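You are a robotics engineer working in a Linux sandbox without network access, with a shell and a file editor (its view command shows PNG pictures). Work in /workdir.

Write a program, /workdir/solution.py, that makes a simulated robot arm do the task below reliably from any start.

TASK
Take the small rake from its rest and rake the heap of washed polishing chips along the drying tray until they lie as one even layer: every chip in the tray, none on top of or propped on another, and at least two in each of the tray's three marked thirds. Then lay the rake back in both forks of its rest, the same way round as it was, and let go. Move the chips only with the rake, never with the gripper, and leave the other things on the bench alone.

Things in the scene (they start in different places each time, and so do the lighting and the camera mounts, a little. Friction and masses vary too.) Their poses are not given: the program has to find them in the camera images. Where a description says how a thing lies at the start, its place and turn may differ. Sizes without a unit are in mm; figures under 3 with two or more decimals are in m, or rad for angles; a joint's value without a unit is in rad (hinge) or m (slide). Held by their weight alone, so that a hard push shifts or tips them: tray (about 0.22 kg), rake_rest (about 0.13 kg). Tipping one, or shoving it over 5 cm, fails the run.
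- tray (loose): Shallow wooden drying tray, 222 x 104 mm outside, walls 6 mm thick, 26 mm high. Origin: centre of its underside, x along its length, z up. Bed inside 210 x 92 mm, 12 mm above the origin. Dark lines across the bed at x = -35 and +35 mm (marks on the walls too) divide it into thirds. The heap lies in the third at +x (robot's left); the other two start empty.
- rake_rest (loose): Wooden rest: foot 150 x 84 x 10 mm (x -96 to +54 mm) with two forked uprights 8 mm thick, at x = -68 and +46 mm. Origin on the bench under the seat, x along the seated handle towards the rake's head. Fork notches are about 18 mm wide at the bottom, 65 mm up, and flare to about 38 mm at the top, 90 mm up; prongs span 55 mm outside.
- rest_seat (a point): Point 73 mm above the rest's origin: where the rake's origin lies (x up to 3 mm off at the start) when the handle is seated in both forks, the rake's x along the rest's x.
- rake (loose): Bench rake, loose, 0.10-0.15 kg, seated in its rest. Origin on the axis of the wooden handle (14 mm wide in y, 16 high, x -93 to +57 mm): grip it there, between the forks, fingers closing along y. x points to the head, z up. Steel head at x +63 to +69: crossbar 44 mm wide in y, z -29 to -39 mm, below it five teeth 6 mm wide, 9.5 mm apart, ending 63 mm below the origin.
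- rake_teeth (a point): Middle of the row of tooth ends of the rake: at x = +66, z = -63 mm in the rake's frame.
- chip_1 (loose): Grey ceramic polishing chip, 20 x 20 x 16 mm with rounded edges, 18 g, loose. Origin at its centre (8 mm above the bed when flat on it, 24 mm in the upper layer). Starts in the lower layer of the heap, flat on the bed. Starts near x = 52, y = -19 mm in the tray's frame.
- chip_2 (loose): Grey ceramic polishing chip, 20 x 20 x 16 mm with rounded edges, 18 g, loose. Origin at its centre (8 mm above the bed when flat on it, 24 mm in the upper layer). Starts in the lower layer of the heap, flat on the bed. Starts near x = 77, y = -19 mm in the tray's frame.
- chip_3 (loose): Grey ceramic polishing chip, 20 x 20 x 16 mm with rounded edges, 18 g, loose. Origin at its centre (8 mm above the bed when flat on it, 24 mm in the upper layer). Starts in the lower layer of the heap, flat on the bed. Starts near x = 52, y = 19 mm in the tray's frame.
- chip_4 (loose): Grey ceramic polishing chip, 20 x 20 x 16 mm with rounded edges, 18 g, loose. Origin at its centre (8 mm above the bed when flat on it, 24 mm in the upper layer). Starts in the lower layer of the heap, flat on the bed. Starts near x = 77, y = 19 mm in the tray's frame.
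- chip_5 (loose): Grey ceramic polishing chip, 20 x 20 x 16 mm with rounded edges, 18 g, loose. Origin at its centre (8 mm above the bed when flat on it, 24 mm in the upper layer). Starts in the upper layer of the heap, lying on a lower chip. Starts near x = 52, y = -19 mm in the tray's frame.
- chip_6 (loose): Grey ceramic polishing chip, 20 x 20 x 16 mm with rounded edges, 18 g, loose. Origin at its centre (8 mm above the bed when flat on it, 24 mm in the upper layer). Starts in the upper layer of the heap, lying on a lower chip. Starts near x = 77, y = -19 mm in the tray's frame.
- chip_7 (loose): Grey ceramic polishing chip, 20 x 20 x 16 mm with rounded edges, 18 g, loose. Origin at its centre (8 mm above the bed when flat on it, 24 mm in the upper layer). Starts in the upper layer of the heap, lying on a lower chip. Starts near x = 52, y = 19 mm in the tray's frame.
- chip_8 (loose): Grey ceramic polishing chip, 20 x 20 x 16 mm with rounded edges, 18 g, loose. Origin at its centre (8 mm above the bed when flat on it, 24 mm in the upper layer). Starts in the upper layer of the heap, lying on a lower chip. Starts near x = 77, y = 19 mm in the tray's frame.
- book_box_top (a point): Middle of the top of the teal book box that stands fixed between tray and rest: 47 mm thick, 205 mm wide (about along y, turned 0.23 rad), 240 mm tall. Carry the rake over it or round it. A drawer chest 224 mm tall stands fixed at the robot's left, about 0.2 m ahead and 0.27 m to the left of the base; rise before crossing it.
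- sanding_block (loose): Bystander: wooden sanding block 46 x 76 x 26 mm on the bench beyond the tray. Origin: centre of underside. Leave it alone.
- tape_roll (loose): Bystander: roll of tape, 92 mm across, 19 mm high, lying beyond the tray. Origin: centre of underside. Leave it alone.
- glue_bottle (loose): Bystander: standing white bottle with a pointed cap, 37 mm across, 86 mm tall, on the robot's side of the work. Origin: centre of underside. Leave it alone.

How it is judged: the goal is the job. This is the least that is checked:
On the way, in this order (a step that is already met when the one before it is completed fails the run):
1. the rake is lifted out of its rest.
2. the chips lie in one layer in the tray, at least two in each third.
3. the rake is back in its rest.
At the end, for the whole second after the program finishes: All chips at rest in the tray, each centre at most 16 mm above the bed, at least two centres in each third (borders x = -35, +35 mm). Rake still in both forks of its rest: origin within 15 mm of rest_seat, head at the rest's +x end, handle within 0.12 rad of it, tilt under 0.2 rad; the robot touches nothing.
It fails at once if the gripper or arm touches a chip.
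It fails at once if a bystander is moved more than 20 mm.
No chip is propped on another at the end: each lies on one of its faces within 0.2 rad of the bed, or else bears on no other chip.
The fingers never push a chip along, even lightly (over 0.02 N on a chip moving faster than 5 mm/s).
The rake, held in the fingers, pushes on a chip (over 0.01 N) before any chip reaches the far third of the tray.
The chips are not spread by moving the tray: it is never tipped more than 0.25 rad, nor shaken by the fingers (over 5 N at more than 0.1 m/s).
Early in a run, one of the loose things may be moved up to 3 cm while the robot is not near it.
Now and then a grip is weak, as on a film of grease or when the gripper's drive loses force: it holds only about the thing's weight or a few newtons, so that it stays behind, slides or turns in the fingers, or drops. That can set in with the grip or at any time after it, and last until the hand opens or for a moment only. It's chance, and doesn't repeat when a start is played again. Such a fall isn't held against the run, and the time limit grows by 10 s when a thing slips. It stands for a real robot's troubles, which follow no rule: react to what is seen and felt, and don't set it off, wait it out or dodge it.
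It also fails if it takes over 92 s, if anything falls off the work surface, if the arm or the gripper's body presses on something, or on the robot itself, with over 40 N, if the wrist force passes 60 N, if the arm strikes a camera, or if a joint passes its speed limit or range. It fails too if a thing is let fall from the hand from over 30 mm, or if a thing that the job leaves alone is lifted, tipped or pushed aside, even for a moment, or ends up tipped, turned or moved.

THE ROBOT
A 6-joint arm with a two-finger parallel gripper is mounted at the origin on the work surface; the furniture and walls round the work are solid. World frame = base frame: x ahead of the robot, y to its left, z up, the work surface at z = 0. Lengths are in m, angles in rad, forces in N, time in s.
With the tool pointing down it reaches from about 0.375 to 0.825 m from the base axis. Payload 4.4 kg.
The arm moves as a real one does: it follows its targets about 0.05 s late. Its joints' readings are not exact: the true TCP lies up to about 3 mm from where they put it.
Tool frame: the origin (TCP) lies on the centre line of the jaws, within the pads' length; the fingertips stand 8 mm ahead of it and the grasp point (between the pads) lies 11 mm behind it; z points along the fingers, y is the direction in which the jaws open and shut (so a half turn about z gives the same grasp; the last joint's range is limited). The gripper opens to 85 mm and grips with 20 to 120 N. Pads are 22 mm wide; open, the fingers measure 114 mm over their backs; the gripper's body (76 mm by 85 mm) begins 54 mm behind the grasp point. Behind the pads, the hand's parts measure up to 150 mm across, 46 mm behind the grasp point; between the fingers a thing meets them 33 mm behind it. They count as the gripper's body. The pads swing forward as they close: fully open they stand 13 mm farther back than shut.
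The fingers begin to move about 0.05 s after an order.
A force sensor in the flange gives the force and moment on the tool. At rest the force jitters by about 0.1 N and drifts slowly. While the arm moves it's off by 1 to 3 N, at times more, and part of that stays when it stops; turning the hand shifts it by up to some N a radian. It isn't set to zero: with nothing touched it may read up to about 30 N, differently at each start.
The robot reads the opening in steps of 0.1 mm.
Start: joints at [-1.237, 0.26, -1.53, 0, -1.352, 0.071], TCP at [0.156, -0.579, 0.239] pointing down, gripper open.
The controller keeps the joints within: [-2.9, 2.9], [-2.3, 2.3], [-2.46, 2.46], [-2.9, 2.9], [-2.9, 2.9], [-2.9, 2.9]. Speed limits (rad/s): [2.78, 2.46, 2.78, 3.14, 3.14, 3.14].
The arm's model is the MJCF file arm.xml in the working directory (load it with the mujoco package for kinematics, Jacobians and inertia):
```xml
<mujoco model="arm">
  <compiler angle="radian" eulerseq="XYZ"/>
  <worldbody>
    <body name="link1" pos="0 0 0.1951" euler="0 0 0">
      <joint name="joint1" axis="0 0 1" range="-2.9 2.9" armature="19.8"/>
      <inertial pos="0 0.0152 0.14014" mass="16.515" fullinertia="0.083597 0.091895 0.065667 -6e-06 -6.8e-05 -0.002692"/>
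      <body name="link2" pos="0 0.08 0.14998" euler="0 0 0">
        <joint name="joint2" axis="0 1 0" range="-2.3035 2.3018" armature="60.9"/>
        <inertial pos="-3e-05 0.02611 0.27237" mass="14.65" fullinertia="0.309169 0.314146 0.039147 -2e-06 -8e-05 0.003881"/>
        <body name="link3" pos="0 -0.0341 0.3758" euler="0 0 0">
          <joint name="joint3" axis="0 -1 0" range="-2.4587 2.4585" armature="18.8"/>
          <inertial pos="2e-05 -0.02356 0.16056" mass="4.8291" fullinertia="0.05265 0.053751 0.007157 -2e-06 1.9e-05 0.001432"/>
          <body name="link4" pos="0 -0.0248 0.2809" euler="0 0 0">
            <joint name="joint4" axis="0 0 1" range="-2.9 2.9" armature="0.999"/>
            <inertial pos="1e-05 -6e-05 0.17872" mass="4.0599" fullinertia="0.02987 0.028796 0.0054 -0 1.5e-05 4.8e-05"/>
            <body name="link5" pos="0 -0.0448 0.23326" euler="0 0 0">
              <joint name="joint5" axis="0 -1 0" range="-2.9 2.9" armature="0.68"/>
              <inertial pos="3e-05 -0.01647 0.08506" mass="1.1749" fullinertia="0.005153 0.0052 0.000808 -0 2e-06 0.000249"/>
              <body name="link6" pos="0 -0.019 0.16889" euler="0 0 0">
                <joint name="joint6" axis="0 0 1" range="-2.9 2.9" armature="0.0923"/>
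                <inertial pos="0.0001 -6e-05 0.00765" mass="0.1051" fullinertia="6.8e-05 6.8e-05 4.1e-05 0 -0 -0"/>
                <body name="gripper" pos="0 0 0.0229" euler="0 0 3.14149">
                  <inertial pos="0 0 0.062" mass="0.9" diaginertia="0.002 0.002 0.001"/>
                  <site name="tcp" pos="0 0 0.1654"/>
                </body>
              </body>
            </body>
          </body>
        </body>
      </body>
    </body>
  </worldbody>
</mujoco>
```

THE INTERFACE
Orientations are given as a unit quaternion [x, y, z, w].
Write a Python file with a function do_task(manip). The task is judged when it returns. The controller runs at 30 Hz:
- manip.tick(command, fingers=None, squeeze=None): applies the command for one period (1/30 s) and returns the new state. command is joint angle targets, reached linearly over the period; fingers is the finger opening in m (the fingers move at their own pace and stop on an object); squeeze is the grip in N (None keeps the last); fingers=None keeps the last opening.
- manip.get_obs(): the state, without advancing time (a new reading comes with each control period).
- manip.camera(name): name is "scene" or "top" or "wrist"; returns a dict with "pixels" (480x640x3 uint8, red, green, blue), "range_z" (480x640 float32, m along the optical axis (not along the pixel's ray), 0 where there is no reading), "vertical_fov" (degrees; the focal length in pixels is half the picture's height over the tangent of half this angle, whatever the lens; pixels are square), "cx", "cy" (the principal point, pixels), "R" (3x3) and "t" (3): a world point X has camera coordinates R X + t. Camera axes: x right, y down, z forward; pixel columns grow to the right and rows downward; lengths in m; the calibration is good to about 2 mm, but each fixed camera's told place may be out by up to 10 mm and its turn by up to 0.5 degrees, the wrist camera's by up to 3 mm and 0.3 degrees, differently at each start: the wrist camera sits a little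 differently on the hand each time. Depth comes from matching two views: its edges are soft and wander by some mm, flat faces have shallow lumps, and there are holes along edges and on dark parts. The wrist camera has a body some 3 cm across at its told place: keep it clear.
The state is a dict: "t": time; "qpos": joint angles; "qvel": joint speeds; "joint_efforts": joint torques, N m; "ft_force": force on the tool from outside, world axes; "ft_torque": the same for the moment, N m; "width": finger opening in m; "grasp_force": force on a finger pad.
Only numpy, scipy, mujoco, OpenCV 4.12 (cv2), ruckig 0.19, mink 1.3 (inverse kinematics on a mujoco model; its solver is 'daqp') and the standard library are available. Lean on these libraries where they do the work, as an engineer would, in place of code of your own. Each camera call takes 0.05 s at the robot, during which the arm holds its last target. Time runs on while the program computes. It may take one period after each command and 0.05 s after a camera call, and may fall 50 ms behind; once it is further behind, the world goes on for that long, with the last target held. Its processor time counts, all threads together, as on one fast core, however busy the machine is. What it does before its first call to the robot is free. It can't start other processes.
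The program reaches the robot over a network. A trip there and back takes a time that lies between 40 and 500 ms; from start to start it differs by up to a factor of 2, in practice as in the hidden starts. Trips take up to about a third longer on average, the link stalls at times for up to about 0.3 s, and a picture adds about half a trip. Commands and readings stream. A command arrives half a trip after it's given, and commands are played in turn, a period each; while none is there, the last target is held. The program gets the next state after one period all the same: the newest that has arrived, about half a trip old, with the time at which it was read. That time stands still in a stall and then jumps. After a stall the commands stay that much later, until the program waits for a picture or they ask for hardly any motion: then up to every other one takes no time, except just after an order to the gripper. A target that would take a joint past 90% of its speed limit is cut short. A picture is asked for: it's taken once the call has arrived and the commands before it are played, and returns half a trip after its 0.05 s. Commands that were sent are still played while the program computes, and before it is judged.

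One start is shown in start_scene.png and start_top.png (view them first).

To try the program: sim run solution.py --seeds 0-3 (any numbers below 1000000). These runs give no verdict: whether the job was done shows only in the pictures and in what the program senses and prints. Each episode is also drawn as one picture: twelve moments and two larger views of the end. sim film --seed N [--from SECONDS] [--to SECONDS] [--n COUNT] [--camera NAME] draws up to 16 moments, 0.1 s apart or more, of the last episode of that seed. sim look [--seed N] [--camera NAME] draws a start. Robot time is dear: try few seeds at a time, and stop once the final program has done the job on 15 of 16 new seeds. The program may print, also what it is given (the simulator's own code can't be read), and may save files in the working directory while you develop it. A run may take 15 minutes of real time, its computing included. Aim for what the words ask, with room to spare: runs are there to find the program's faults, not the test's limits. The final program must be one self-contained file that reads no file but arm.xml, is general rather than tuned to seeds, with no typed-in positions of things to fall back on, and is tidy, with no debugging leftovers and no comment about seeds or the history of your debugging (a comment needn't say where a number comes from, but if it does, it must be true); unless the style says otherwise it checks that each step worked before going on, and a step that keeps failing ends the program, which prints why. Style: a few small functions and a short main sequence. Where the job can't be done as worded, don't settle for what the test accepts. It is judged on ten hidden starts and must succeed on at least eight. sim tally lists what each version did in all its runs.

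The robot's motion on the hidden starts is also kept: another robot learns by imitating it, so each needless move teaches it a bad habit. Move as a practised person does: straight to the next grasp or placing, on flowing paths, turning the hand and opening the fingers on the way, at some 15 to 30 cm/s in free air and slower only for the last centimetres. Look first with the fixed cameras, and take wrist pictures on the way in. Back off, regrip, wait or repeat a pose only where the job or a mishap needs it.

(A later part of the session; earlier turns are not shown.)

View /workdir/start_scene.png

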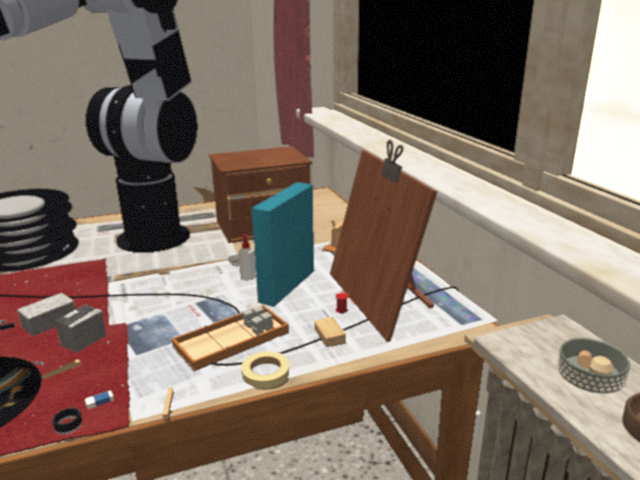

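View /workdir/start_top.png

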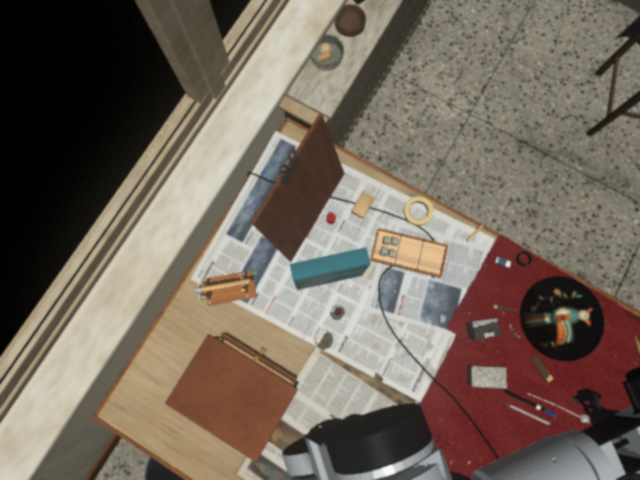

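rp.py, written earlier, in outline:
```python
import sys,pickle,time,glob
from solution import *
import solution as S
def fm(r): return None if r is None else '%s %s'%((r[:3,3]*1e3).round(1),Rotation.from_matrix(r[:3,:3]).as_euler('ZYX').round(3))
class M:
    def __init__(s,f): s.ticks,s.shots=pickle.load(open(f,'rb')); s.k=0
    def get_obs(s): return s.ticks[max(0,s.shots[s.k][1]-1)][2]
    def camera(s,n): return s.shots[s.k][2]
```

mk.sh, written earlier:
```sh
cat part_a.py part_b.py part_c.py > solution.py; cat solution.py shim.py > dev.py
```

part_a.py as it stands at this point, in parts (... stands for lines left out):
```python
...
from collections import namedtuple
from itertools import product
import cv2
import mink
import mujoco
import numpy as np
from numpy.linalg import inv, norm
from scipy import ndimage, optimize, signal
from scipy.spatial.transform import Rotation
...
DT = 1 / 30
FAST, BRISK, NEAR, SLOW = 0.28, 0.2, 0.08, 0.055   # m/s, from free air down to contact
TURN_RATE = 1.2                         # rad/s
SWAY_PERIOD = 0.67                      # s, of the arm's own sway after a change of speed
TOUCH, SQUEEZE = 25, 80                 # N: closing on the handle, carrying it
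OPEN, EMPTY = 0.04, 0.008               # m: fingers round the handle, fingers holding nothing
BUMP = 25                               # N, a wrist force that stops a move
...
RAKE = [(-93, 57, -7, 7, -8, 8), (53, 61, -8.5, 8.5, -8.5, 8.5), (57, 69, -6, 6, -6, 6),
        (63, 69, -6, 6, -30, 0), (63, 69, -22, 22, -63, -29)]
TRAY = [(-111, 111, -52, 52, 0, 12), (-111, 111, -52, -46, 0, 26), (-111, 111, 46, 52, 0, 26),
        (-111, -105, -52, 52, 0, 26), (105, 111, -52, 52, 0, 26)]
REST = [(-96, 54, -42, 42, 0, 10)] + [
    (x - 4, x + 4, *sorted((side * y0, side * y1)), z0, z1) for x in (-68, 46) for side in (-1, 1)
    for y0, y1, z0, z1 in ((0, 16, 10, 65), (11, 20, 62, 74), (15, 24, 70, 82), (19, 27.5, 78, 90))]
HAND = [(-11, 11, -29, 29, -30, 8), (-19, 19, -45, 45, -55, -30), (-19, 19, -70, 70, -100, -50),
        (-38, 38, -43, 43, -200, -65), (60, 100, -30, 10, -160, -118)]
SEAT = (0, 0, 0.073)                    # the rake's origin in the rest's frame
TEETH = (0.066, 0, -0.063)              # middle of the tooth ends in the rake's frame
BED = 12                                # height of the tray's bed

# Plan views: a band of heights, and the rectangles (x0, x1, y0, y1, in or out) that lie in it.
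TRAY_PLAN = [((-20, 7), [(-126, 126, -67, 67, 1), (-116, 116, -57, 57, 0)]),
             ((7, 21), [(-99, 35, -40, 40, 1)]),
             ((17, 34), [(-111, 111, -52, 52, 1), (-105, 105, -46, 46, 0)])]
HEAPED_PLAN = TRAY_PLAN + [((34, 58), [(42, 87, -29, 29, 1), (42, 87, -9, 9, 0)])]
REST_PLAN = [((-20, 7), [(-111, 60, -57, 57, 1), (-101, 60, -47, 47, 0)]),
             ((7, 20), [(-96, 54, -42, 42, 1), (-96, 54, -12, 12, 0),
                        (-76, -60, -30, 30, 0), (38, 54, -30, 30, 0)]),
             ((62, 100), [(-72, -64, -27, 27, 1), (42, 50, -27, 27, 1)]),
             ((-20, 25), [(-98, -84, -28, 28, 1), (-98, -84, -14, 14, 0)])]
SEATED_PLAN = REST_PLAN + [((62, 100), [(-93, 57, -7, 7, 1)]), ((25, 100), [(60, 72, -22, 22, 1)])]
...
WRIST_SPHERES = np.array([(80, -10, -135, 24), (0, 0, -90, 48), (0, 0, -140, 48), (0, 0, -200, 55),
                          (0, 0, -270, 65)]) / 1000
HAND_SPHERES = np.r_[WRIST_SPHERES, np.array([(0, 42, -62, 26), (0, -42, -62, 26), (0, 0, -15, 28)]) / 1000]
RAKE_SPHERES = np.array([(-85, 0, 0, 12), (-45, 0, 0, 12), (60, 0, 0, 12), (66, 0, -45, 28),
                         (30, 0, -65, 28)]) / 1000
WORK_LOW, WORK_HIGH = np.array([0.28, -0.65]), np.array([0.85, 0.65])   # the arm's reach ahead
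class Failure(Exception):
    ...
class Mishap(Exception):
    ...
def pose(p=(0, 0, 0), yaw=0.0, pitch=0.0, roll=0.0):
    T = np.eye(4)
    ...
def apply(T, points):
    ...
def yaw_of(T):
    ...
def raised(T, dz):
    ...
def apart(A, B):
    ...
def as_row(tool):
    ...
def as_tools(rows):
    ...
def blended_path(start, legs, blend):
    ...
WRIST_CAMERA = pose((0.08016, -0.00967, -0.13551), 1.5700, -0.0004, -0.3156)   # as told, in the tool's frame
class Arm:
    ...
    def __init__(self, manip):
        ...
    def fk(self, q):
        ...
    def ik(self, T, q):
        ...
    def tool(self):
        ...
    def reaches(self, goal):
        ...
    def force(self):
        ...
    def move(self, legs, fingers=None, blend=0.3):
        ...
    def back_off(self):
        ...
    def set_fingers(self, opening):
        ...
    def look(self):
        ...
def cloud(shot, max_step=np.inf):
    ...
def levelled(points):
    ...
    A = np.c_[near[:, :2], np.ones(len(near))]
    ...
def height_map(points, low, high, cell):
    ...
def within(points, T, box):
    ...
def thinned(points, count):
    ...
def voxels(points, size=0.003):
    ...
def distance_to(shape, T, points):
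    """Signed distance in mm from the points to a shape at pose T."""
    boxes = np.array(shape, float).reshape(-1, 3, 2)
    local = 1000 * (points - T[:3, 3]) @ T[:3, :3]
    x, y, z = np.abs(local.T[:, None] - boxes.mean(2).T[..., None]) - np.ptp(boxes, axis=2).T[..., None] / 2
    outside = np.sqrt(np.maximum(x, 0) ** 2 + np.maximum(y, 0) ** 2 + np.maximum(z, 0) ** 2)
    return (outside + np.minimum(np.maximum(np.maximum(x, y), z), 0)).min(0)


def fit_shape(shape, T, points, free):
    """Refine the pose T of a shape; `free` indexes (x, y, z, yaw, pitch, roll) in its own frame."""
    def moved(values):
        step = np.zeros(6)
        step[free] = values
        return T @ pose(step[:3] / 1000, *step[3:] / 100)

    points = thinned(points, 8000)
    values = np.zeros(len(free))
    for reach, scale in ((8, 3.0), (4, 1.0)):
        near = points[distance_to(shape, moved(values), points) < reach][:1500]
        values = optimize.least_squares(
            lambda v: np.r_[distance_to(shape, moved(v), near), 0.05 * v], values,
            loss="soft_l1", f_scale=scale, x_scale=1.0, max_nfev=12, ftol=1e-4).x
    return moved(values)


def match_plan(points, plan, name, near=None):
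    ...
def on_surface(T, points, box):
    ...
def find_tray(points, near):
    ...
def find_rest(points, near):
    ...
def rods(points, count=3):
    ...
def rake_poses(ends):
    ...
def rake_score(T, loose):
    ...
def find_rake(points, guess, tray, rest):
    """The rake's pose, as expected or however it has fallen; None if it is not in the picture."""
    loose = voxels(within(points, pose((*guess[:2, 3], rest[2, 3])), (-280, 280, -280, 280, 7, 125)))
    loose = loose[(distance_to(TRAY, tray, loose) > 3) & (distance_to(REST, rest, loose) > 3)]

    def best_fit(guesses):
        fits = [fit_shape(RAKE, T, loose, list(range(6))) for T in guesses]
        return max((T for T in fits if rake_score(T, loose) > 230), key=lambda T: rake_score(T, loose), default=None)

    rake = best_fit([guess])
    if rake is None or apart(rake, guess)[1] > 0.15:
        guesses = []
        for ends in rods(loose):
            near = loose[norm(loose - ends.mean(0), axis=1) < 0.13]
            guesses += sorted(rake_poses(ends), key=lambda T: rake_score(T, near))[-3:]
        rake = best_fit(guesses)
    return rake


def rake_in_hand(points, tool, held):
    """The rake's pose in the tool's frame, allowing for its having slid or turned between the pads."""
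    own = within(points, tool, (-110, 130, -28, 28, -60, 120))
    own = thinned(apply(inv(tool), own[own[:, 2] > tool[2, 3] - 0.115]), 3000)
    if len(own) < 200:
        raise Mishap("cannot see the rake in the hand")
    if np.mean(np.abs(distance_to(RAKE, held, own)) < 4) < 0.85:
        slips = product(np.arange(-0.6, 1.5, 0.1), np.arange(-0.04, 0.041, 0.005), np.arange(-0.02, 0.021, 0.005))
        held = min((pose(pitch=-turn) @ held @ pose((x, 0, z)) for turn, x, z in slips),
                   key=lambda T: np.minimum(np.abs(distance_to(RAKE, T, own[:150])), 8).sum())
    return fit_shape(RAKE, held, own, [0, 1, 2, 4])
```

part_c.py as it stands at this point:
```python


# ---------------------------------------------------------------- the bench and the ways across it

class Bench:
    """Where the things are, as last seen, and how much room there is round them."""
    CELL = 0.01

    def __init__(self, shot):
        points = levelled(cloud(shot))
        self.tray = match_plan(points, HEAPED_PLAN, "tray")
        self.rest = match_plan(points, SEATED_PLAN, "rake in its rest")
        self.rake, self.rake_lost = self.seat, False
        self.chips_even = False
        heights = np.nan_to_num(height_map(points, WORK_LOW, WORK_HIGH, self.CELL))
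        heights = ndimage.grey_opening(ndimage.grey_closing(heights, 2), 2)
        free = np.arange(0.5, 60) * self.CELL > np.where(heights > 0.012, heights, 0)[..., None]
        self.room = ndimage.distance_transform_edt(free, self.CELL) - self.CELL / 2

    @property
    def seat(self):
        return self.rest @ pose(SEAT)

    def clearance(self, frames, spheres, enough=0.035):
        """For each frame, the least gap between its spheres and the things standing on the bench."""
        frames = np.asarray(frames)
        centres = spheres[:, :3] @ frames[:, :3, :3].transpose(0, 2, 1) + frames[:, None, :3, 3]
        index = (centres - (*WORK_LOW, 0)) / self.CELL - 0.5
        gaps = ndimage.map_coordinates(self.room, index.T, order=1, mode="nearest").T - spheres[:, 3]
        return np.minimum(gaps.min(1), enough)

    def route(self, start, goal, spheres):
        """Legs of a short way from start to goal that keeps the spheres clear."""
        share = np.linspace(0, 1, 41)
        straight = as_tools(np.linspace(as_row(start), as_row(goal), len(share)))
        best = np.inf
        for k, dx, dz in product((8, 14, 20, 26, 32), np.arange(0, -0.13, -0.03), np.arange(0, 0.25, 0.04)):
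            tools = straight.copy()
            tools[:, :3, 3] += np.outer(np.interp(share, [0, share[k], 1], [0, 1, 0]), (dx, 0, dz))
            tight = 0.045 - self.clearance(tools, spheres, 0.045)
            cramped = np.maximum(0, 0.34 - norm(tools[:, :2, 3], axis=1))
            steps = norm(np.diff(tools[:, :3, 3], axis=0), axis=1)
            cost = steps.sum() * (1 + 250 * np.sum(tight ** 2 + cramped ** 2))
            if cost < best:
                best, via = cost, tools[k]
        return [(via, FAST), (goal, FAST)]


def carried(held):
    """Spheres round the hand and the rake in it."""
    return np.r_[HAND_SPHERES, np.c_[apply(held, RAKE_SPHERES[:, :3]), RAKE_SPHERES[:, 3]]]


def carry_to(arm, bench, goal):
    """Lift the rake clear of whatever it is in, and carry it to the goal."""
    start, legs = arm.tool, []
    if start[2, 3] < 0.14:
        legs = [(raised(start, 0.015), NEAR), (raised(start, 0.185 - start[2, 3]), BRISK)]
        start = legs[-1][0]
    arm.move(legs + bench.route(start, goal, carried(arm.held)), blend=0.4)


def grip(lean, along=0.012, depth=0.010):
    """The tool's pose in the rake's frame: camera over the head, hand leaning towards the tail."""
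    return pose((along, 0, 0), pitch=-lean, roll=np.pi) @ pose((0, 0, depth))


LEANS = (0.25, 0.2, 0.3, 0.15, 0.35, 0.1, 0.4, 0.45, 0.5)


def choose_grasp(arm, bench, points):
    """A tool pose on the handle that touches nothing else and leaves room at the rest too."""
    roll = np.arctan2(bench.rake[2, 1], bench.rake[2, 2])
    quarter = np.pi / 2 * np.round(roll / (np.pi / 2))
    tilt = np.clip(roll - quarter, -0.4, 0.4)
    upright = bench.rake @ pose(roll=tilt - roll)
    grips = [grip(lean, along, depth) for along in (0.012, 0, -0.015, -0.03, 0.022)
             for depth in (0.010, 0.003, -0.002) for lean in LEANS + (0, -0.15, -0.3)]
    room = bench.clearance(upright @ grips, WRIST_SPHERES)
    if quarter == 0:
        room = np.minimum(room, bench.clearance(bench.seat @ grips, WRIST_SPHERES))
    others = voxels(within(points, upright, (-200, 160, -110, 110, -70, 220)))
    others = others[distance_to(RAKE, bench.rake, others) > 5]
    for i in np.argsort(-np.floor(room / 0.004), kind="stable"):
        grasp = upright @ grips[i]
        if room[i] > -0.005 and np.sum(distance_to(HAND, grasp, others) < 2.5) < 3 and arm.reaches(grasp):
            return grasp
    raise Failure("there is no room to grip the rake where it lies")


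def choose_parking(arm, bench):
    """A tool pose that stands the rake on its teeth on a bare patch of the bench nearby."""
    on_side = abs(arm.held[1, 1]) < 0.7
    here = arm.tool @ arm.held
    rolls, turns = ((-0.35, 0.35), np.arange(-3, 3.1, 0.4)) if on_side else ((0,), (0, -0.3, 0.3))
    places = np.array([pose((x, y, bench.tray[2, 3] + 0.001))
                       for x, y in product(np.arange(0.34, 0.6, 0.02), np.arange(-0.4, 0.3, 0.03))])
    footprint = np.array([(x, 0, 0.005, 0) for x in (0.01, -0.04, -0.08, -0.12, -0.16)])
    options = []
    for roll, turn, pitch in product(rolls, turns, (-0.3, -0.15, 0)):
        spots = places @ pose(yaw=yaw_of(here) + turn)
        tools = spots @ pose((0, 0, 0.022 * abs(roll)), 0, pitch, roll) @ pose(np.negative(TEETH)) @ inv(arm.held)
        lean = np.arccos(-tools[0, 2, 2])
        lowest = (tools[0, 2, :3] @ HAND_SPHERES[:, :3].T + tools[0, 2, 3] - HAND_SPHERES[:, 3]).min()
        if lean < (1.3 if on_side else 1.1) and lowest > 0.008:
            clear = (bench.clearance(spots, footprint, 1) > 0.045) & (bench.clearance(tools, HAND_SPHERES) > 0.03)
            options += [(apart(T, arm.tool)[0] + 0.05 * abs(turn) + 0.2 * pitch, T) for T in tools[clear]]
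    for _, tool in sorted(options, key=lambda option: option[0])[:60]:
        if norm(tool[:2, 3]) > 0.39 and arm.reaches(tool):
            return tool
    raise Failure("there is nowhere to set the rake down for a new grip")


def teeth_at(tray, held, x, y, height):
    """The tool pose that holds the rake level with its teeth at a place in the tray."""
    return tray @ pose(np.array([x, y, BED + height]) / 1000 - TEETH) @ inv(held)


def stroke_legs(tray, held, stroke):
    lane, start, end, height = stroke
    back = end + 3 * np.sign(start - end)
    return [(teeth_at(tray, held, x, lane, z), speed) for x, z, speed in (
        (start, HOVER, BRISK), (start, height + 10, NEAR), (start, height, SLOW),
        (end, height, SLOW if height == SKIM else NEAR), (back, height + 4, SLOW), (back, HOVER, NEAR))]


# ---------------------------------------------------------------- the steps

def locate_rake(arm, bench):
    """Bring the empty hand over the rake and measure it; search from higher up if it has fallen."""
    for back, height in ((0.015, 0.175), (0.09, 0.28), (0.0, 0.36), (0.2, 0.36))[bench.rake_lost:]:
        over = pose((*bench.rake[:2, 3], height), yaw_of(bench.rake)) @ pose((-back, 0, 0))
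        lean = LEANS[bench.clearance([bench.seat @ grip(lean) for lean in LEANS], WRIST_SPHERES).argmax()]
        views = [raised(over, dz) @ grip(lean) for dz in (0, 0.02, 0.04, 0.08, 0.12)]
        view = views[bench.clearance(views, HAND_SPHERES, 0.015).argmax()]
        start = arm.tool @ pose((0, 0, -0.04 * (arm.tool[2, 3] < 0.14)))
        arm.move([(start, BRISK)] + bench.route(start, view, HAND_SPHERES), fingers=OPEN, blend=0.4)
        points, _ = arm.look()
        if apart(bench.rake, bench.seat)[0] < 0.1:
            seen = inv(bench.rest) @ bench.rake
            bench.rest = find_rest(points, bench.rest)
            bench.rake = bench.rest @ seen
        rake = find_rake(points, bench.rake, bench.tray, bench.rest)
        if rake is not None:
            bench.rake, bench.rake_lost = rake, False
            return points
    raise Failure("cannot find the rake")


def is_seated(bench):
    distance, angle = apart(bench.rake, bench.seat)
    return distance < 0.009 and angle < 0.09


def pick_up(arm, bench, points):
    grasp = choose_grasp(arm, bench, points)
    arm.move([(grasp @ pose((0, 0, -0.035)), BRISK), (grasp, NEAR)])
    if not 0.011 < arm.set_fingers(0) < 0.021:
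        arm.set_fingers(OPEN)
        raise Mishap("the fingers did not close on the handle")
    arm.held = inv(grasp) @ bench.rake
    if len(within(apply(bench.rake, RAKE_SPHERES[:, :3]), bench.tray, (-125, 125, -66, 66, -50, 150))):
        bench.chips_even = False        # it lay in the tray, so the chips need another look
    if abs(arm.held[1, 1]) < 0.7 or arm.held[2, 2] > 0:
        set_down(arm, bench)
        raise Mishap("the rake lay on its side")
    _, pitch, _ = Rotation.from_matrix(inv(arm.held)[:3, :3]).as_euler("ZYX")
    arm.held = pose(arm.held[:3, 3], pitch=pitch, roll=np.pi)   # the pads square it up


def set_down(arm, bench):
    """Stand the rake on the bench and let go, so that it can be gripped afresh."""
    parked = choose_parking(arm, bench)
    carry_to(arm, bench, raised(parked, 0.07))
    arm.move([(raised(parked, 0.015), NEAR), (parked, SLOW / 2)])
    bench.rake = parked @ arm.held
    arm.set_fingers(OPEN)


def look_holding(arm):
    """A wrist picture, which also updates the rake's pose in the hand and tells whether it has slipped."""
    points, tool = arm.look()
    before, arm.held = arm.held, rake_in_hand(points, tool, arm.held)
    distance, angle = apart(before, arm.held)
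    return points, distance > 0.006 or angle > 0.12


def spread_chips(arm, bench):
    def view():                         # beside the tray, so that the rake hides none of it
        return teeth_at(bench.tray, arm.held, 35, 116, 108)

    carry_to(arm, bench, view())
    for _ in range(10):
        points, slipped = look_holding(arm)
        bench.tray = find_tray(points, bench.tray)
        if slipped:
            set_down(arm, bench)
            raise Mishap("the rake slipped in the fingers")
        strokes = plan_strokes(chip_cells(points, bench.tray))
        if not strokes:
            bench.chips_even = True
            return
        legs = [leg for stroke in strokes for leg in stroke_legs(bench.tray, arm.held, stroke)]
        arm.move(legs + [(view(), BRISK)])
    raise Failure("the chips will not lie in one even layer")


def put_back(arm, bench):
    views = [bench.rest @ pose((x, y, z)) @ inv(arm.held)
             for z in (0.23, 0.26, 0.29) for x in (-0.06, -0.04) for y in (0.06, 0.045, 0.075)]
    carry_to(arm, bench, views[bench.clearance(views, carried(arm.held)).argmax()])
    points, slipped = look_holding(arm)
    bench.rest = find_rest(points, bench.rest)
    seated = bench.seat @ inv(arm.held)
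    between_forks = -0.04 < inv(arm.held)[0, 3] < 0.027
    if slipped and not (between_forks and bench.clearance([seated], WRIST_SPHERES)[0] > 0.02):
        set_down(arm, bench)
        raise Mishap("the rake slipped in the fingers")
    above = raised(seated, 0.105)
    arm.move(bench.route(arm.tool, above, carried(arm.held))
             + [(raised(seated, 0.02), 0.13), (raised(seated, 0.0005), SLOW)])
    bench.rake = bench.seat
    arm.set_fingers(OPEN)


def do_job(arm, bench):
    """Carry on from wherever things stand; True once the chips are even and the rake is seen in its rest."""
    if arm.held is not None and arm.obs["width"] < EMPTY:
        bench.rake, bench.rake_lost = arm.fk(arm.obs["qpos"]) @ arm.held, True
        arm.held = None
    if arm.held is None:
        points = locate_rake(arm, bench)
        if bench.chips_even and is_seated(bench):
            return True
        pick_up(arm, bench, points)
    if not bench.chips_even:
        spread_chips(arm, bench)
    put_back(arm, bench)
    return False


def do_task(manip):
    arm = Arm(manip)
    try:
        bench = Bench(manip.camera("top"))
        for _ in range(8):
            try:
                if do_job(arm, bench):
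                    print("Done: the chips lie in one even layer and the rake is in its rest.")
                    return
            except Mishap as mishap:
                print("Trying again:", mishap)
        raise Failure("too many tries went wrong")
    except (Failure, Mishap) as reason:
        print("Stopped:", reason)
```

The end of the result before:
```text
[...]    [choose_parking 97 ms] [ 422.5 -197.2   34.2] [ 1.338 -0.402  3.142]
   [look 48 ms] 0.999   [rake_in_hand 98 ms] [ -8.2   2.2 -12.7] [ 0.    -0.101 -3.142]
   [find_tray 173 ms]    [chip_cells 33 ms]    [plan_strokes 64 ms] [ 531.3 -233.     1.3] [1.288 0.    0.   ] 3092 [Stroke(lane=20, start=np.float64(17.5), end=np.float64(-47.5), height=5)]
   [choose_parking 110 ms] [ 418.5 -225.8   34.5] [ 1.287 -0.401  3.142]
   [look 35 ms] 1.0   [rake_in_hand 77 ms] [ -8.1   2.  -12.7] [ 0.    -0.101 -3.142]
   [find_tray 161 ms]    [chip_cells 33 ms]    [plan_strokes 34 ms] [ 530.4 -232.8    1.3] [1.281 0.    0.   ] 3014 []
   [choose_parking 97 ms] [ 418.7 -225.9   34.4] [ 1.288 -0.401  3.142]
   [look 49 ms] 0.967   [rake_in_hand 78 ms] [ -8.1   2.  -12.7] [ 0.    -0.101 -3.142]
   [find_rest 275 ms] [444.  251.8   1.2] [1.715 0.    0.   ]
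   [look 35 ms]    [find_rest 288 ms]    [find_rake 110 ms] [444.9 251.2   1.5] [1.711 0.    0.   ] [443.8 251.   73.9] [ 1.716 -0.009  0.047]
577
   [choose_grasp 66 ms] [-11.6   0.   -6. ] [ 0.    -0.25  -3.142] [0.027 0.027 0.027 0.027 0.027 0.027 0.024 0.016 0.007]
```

```bash
cd /workdir; cat > t5.py <<'E'
from rp import *
m=M('data/r075935_22153.pkl');A=Arm(m)
ims=[]
def plot(L,i,j,shape):
    im=np.full((500,900 if i==0 else 400,3),255,np.uint8);s=6;ox=300 if i==0 else 200
    for b in shape: cv2.rectangle(im,(int(ox+s*b[2*i]),int(80-s*b[2*j])),(int(ox+s*b[2*i+1]),int(80-s*b[2*j+1])),(0,0,255))
    u=(ox+s*L[:,i]).astype(int);v=(80-s*L[:,j]).astype(int);k=(u>=0)&(u<im.shape[1])&(v>=0)&(v<500);im[v[k],u[k]]=0;return im
m.k=1;P,tool=A.look();rest=find_rest(P,pose((.483,.347,0),1.37));T0=rest@pose(SEAT)
Q=within(P,T0,(-100,80,-28,28,-66,20));Q=Q[distance_to(REST,rest,Q)>3];L=apply(inv(T0),Q)*1e3
ims.append(np.hstack([plot(L,0,2,RAKE),plot(L[L[:,0]<40],1,2,RAKE),plot(L[L[:,0]>62],1,2,RAKE)]))
m.k=3;P,tool=A.look();h=rake_in_hand(P,tool,pose((-.009,.001,-.014),0,-.3,np.pi));T0=tool@h
L=apply(inv(T0),within(P,T0,(-100,80,-28,28,-66,20)))*1e3
ims.append(np.hstack([plot(L,0,2,RAKE),plot(L[L[:,0]<45],1,2,RAKE),plot(L[L[:,0]>62],1,2,RAKE)]))
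cv2.imwrite('pics/w.png',np.vstack(ims))
E
python t5.py
```

View /workdir/pics/w.png

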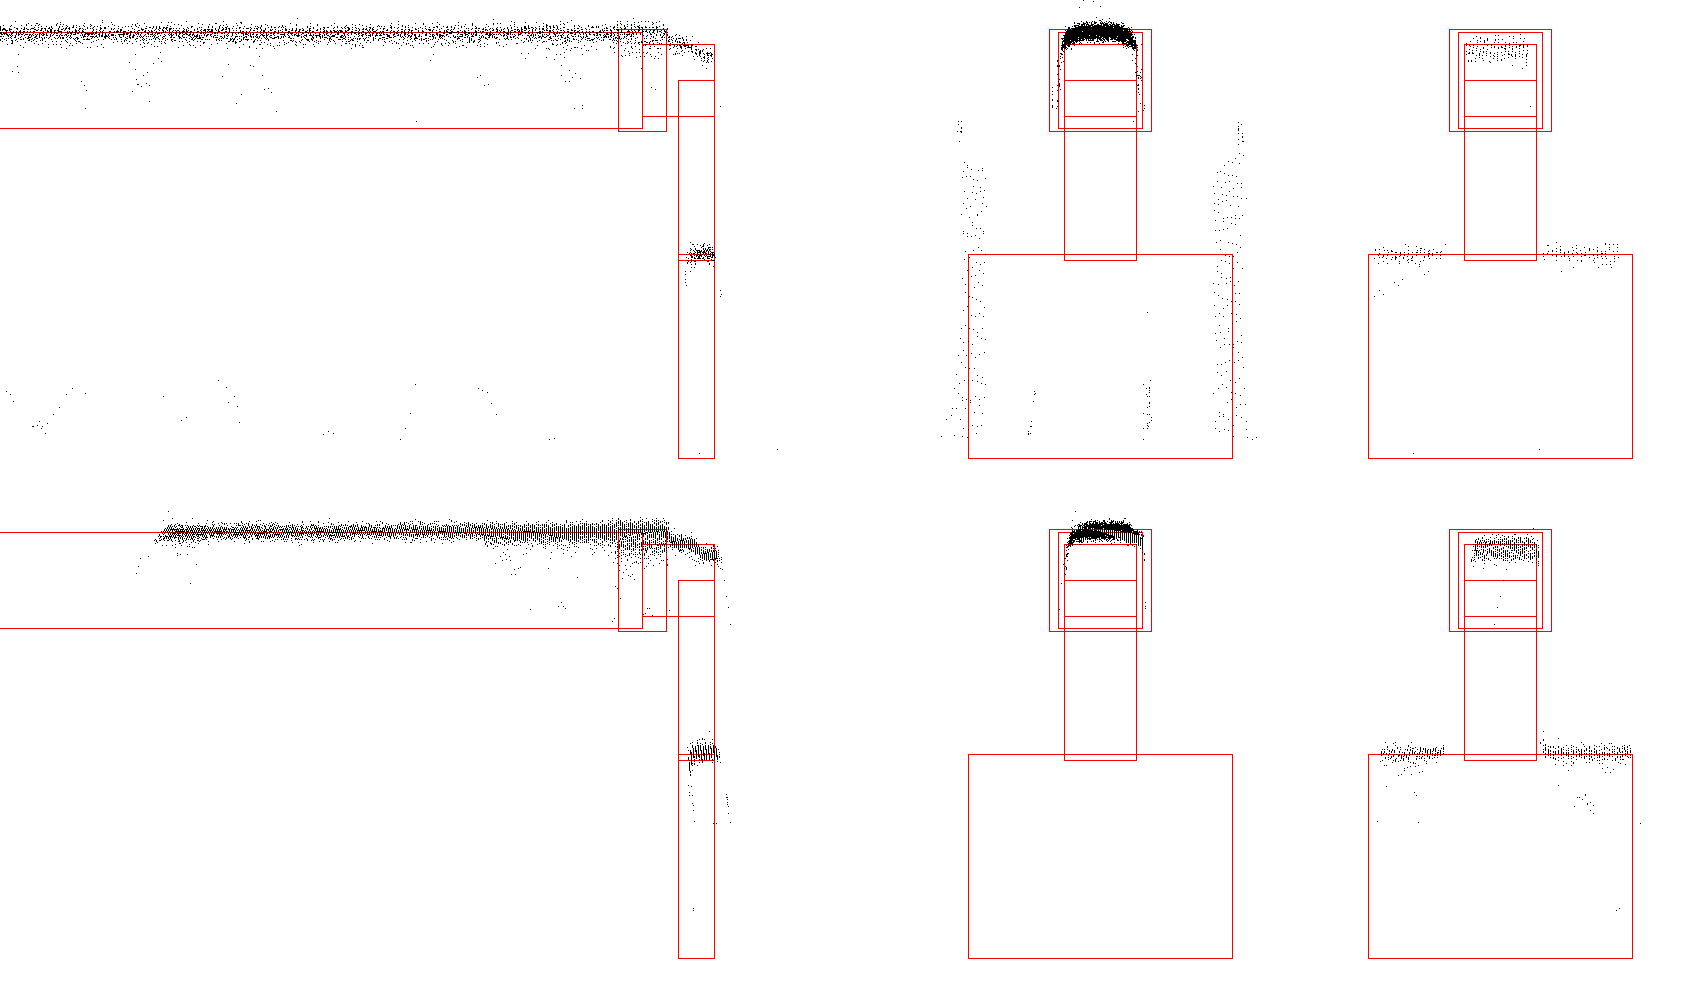

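```bash
cd /workdir; python - <<'E'
s=open('part_a.py').read()
old=s[s.index('    """Signed distance in mm'):s.index('def fit_shape')]
s=s.replace(old,'''    """Signed distance in mm from the points to a shape at pose T, its edges a little rounded."""
    low, high = np.array(shape, float).reshape(-1, 3, 2).T[..., None]
    radius = np.minimum(3, (high - low).min(0) / 4)
    local = 1000 * (points - T[:3, 3]) @ T[:3, :3]
    d = np.abs(local.T[:, None] - (low + high) / 2) - (high - low) / 2 + radius
    return (norm(np.maximum(d, 0), axis=0) + np.minimum(d.max(0), 0) - radius).min(0)


''')
old=s[s.index('    loose = voxels(within(points, pose((*guess'):s.index('def rake_in_hand')]
s=s.replace(old,'''    def unexplained(some):
        return some[(distance_to(TRAY, tray, some) > 3) & (distance_to(REST, rest, some) > 3)]

    def best_fit(guesses):
        fits = [fit_shape(RAKE, T, loose, ALL) for T in guesses]
        return max((T for T in fits if rake_score(T, loose) > 230), key=lambda T: rake_score(T, loose), default=None)

    points = within(points, pose((*guess[:2, 3], rest[2, 3])), (-280, 280, -280, 280, 7, 125))
    loose = unexplained(voxels(points))
    rake = best_fit([guess])
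    if rake is None or apart(rake, guess)[1] > 0.2:
        guesses = []
        for ends in rods(loose):
            near = loose[norm(loose - ends.mean(0), axis=1) < 0.13]
            guesses += sorted(rake_poses(ends), key=lambda T: rake_score(T, near))[-3:]
        rake = best_fit(guesses)
    if rake is None:
        return None
    return fit_shape(RAKE, rake, unexplained(within(points, rake, (-98, 74, -27, 27, -66, 13))), ALL)


''')
s=s.replace("BED = 12                                # height of the tray's bed\n","BED = 12                                # height of the tray's bed\nALL = list(range(6))                    # every degree of freedom of a fit\n")
open('part_a.py','w').write(s)
s=open('part_c.py').read()
s=s.replace("""    def view():                         # beside the tray, so that the rake hides none of it
        return teeth_at(bench.tray, arm.held, 35, 116, 108)

    carry_to(arm, bench, view())""","""    carry_to(arm, bench, tray_view(bench.tray, arm.held))""")
s=s.replace("[(view(), BRISK)]","[(tray_view(bench.tray, arm.held), BRISK)]")
s=s.replace('''def stroke_legs''','''def tray_view(tray, held):
    """Beside the tray, so that the rake hides none of it; the more the hand leans, the farther back."""
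    return teeth_at(tray, held, 45 - 180 * np.arcsin(held[2, 0]), 116, 108)


def stroke_legs''')
s=s.replace("upright @ grips, WRIST_SPHERES)","upright @ grips, WRIST_SPHERES, ROOM)").replace("bench.seat @ grips, WRIST_SPHERES)","bench.seat @ grips, WRIST_SPHERES, ROOM)").replace("LEANS], WRIST_SPHERES).argmax","LEANS], WRIST_SPHERES, ROOM).argmax")
s=s.replace("0.45, 0.5)\n","0.45, 0.5)   # rad, best first\nROOM = 0.022                            # m, enough of a gap between the hand and a tall thing\n")
s=s.replace("""    distance, angle = apart(bench.rake, bench.seat)
    return distance < 0.009 and angle < 0.09
""","""    off = inv(bench.seat) @ bench.rake
    return norm(off[:3, 3]) < 0.01 and off[0, 0] > np.cos(0.08) and off[2, 2] > np.cos(0.16)
""")
s=s.replace("""    tilt = np.clip(roll - quarter, -0.4, 0.4)
""","""    tilt = np.clip(roll - quarter, -0.4, 0.4) * (abs(roll - quarter) > 0.15)
""")
open('part_c.py','w').write(s)
E
sh mk.sh; python rp.py data/r075935_22153.pkl data/r087778_22151.pkl | sed 's/\[[a-z_A-Z]* [0-9]* ms\]//g' | cut -c1-170; sim run dev.py --seeds 10-15
```

```text
    [ 555.  -267.     2.5] [1.618 0.    0.   ] [483.  339.    2.5] [1.338 0.    0.   ]
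            [483.2 347.4   2.4] [1.373 0.    0.   ] [483.3 346.9  75.2] [ 1.372 -0.     0.013]
587
    [-11.3   0.  -14.1] [-0.    -0.35  -3.129] [ 0.01   0.003  0.017 -0.003  0.024 -0.009  0.026  0.026  0.025]
    0.859    [ -8.8   0.1 -14.1] [ 0.001 -0.298 -3.129]
            [ 557.2 -256.9    2.5] [1.627 0.    0.   ] 1662 [Stroke(lane=np.float32(-20.0), start=np.float32(97.69388), end=np.float32(-11.062962), height=20), Stroke(lan
    [ 443.2 -226.4   37.5] [ 1.623 -0.598  3.126]
    1.0    [ -8.8   0.3 -14.1] [ 0.001 -0.299 -3.129]
            [ 556.8 -257.2    2.6] [1.628 0.    0.   ] 3042 [Stroke(lane=-20, start=np.float64(95.75), end=np.float64(-3.5), height=5)]
    [ 443.5 -226.3   37.6] [ 1.631 -0.598  3.126]
    1.0    [ -8.6   0.2 -14.1] [ 0.001 -0.299 -3.129]
            [ 556.8 -257.2    2.7] [1.628 0.    0.   ] 3030 []
    [ 443.6 -226.6   37.6] [ 1.632 -0.599  3.126]
    1.0    [ -8.9   0.4 -14.1] [ 0.001 -0.299 -3.129]
    [482.3 348.    2.2] [1.372 0.    0.   ]
            [483.3 347.3   2.3] [1.368 0.    0.   ] [482.  347.2  75.1] [ 1.374 -0.001  0.02 ]
536
    [-11.3  -0.  -14.1] [ 0.    -0.35  -3.122] [ 0.01   0.003  0.017 -0.003  0.024 -0.009  0.026  0.026  0.025]
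    [ 537.  -231.     2.4] [1.338 0.    0.   ] [453.  249.    2.4] [1.618 0.    0.   ]
            [445.6 251.6   1.6] [1.729 0.    0.   ] [444.9 250.6  74.5] [ 1.715 -0.001 -0.021]
563
    [-11.6   0.  -13. ] [ 0.    -0.25   3.121] [0.027 0.027 0.027 0.027 0.027 0.027 0.024 0.015 0.006]
    0.378    [ -7.6   0.9 -12.6] [ 0.001 -0.101  3.121]
            [ 531.6 -233.     1. ] [1.288 0.    0.   ] 1677 [Stroke(lane=np.float32(-20.0), start=np.float32(97.58962), end=np.float32(-9.214626), height=20), Stroke(lane
    [ 422.7 -197.6   34. ] [ 1.336 -0.401 -3.12 ]
    0.999    [ -7.8   1.  -12.7] [ 0.001 -0.101  3.121]
            [ 531.2 -233.     1.3] [1.288 0.    0.   ] 3101 [Stroke(lane=20, start=np.float64(17.5), end=np.float64(-47.5), height=5)]
    [ 419.2 -226.4   34.4] [ 1.285 -0.401 -3.12 ]
    1.0    [ -7.9   1.  -12.7] [ 0.001 -0.101  3.121]
            [ 530.3 -232.8    1.3] [1.28 0.   0.  ] 3032 []
    [ 419.3 -226.3   34.3] [ 1.285 -0.401 -3.12 ]
    0.967    [ -7.7   1.1 -12.6] [ 0.001 -0.1    3.121]
    [444.  251.9   1.2] [1.716 0.    0.   ]
            [444.9 251.5   1.5] [1.714 0.    0.   ] [443.6 251.2  74.4] [ 1.717 -0.002  0.046]
580
    [-11.6  -0.  -13. ] [ 0.    -0.25  -3.096] [0.027 0.027 0.027 0.027 0.027 0.027 0.024 0.016 0.007]
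seed 10: ran (6.78 s, 0.19 s of it while the program computed)
  peaks (forces smoothed over 0.04 s; joint_speed as a share of its limit): {'wrist_N': 4.0, 'joint_speed': 0.31}
  printed:
    Trying again: the hand has run into something
    Trying again: the hand has run into something
    Trying again: the hand has run into something
    Trying again: the hand has run into something
    Trying again: the hand has run into something
    Trying again: the hand has run into something
    Trying again: the hand has run into something
    Trying again: the hand has run into something
    Stopped: too many tries went wrong
    data/r127583_22572.pkl maxdF 5.9
seed 11: ran (32.11 s, 1.45 s of it while the program computed)
  peaks (forces smoothed over 0.04 s; joint_speed as a share of its limit): {'wrist_N': 8.17, 'joint_speed': 0.32}
  printed:
      4.8 find_rest [509.6 316.5  -0. ] [1.347 0.    0.   ]
      4.8 find_rake [510.4 316.9  72.7] [ 1.354 -0.     0.03 ]
      4.8 choose_grasp [513.6 331.5  63.2] [ 1.354 -0.3    3.142]
     10.7 rake_in_hand [-10.8   1.4 -12.8] [ 0.    -0.3    3.142]
     10.7 find_tray [ 478.2 -215.1    1.3] [1.293 0.    0.   ]
     10.7 find_chips [None, [[53, 17], [76, -15], [53, -21], [75, 17]]]
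     10.7 plan_strokes [[-20, 96.5, -9.33, 20], [20, 95.8, -9.27, 20]]
     19.1 rake_in_hand [-10.6   1.2 -12.8] [ 0.    -0.301  3.142]
     19.1 find_tray [ 478.1 -215.2    1.2] [1.294 0.    0.   ]
     19.1 find_chips [[[30, -18], [78, -19], [3, 14], [77, 20], [53, 17], [9, -24], [52, -21], [24, 16]], []]
     19.1 plan_strokes [[20, 96.2, -2.5, 5]]
     23.7 rake_in_hand [-10.4   1.5 -12.7] [ 0.    -0.301  3.142]
     23.7 find_tray [ 478.2 -215.1    1.3] [1.293 0.    0.   ]
     23.7 find_chips [[[9, -24], [-28, 17], [-9, 21], [78, -18], [30, -18], [-66, 17], [-47, 18], [52, -21]], []]
     23.7 plan_strokes []
     26.7 rake_in_hand [-10.9   0.9 -12.8] [ 0.    -0.302  3.142]
     26.7 find_rest [5.091e+02 3.166e+02 3.000e-01] [1.36 0.   0.  ]
     30.5 find_rest [509.7 316.6  -0. ] [1.351 0.    0.   ]
     30.5 find_rake [509.9 316.5  72.7] [ 1.362e+00 -1.000e-03  2.100e-02]
    Done: the chips lie in one even layer and the rake is in its rest.
    data/r063144_22597.pkl maxdF 9.0
seed 12: ran (7.7 s, 0.2 s of it while the program computed)
  peaks (forces smoothed over 0.04 s; joint_speed as a share of its limit): {'wrist_N': 3.93, 'joint_speed': 0.31}
  printed:
    Trying again: the hand has run into something
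    Trying again: the hand has run into something
    Trying again: the hand has run into something
    Trying again: the hand has run into something
    Trying again: the hand has run into something
    Trying again: the hand has run into something
    Trying again: the hand has run into something
    Trying again: the hand has run into something
    Stopped: too many tries went wrong
    data/r061422_22574.pkl maxdF 5.3
seed 13: ran (6.62 s, 0.19 s of it while the program computed)
  peaks (forces smoothed over 0.04 s; joint_speed as a share of its limit): {'wrist_N': 3.5, 'joint_speed': 0.29}
  printed:
    Trying again: the hand has run into something
    Trying again: the hand has run into something
    Trying again: the hand has run into something
    Trying again: the hand has run into something
    Trying again: the hand has run into something
    Trying again: the hand has run into something
    Trying again: the hand has run into something
    Trying again: the hand has run into something
    Stopped: too many tries went wrong
    data/r096258_22573.pkl maxdF 5.5
seed 14: ran (33.16 s, 1.32 s of it while the program computed)
  peaks (forces smoothed over 0.04 s; joint_speed as a share of its limit): {'wrist_N': 9.18, 'joint_speed': 0.29}
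  printed:
      5.1 find_rest [449.5 314.9   1.6] [1.703 0.    0.   ]
      5.1 find_rake [450.2 313.3  74.4] [ 1.705 -0.003  0.034]
      5.1 choose_grasp [448.2 327.6  64.8] [ 1.705 -0.253  3.142]
     11.2 rake_in_hand [-12.4   1.  -12.5] [ 0.    -0.251  3.142]
     11.2 find_tray [ 608.6 -240.3    1.7] [1.794 0.    0.   ]
     11.2 find_chips [None, [[77, -17], [75, 17], [51, -22], [52, 17]]]
     11.2 plan_strokes [[-20, 98.4, -10.7, 20], [20, 96.4, -9.61, 20]]
     19.6 rake_in_hand [-12.5   1.  -12.5] [ 0.    -0.251  3.142]
     19.6 find_tray [ 608.7 -240.5    1.8] [1.793 0.    0.   ]
     19.6 find_chips [[[-3, 15], [77, 15], [28, -18], [77, -18], [11, -19], [52, 22], [16, 17], [52, -17]], []]
     19.6 plan_strokes [[20, 96.2, -2.5, 5]]
     24.3 rake_in_hand [-12.3   1.3 -12.5] [ 0.    -0.251  3.142]
     24.3 find_tray [ 608.6 -240.6    1.9] [1.797 0.    0.   ]
     24.3 find_chips [[[-65, 17], [77, -17], [28, -18], [-27, 23], [52, -17], [-46, 19], [11, -19], [-8, 15]], []]
     24.3 plan_strokes []
     27.5 rake_in_hand [-12.3   1.  -12.5] [ 0.    -0.252  3.142]
     27.5 find_rest [448.2 314.9   1.8] [1.705 0.    0.   ]
     31.6 find_rest [447.6 314.6   1.7] [1.708 0.    0.   ]
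     31.6 find_rake [448.  316.5  74.4] [ 1.705 -0.004  0.03 ]
    Done: the chips lie in one even layer and the rake is in its rest.
    data/r078497_22604.pkl maxdF 8.9
seed 15: ran (31.56 s, 1.4 s of it while the program computed)
  peaks (forces smoothed over 0.04 s; joint_speed as a share of its limit): {'wrist_N': 11.49, 'joint_speed': 0.29}
  printed:
      4.2 find_rest [378.2 206.2   3.4] [1.481 0.    0.   ]
      4.2 find_rake [378.6 204.5  76.2] [1.485 0.002 0.03 ]
      4.2 choose_grasp [379.8 218.9  66.5] [ 1.485 -0.248  3.142]
      9.9 rake_in_hand [-11.8  -3.1 -12.2] [ 0.    -0.252  3.142]
      9.9 find_tray [ 578.  -233.5    2.9] [1.303 0.    0.   ]
      9.9 find_chips [None, [[51, -16], [76, 19], [52, 17], [76, -20]]]
      9.9 plan_strokes [[-20, 96.7, -10.7, 20], [20, 97.3, -10.5, 20]]
     18.3 rake_in_hand [-12.   -3.  -12.3] [ 0.    -0.252  3.142]
     18.3 find_tray [ 578.  -233.4    3. ] [1.301 0.    0.   ]
     18.3 find_chips [[[52, 22], [24, 20], [52, -15], [77, -21], [-12, -35], [13, -13], [6, 20], [77, 22]], []]
     18.3 plan_strokes [[20, 95.8, -3.5, 5]]
     22.9 rake_in_hand [-11.9  -2.9 -12.3] [ 0.    -0.251  3.142]
     22.9 find_tray [ 578.  -233.4    3. ] [1.303 0.    0.   ]
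     22.9 find_chips [[[-67, 22], [77, -21], [-12, -35], [-29, 23], [52, -15], [12, -14], [-49, 21], [-10, 22]], []]
     22.9 plan_strokes []
     25.5 rake_in_hand [-12.   -2.9 -12.3] [ 0.    -0.25   3.142]
     25.5 find_rest [374.6 205.9   3.2] [1.497 0.    0.   ]
     29.9 find_rest [375.3 206.1   3.4] [1.49 0.   0.  ]
     29.9 find_rake [374.6 206.5  76.1] [1.498 0.002 0.02 ]
    Done: the chips lie in one even layer and the rake is in its rest.
    data/r046961_22606.pkl maxdF 13.5
seed 10 drawn, picture: /workdir/pics/film_18_10.png
seed 11 drawn, picture: /workdir/pics/film_18_11.png
seed 12 drawn, picture: /workdir/pics/film_18_12.png
seed 13 drawn, picture: /workdir/pics/film_18_13.png
seed 14 drawn, picture: /workdir/pics/film_18_14.png
seed 15 drawn, picture: /workdir/pics/film_18_15.png
6 run
```

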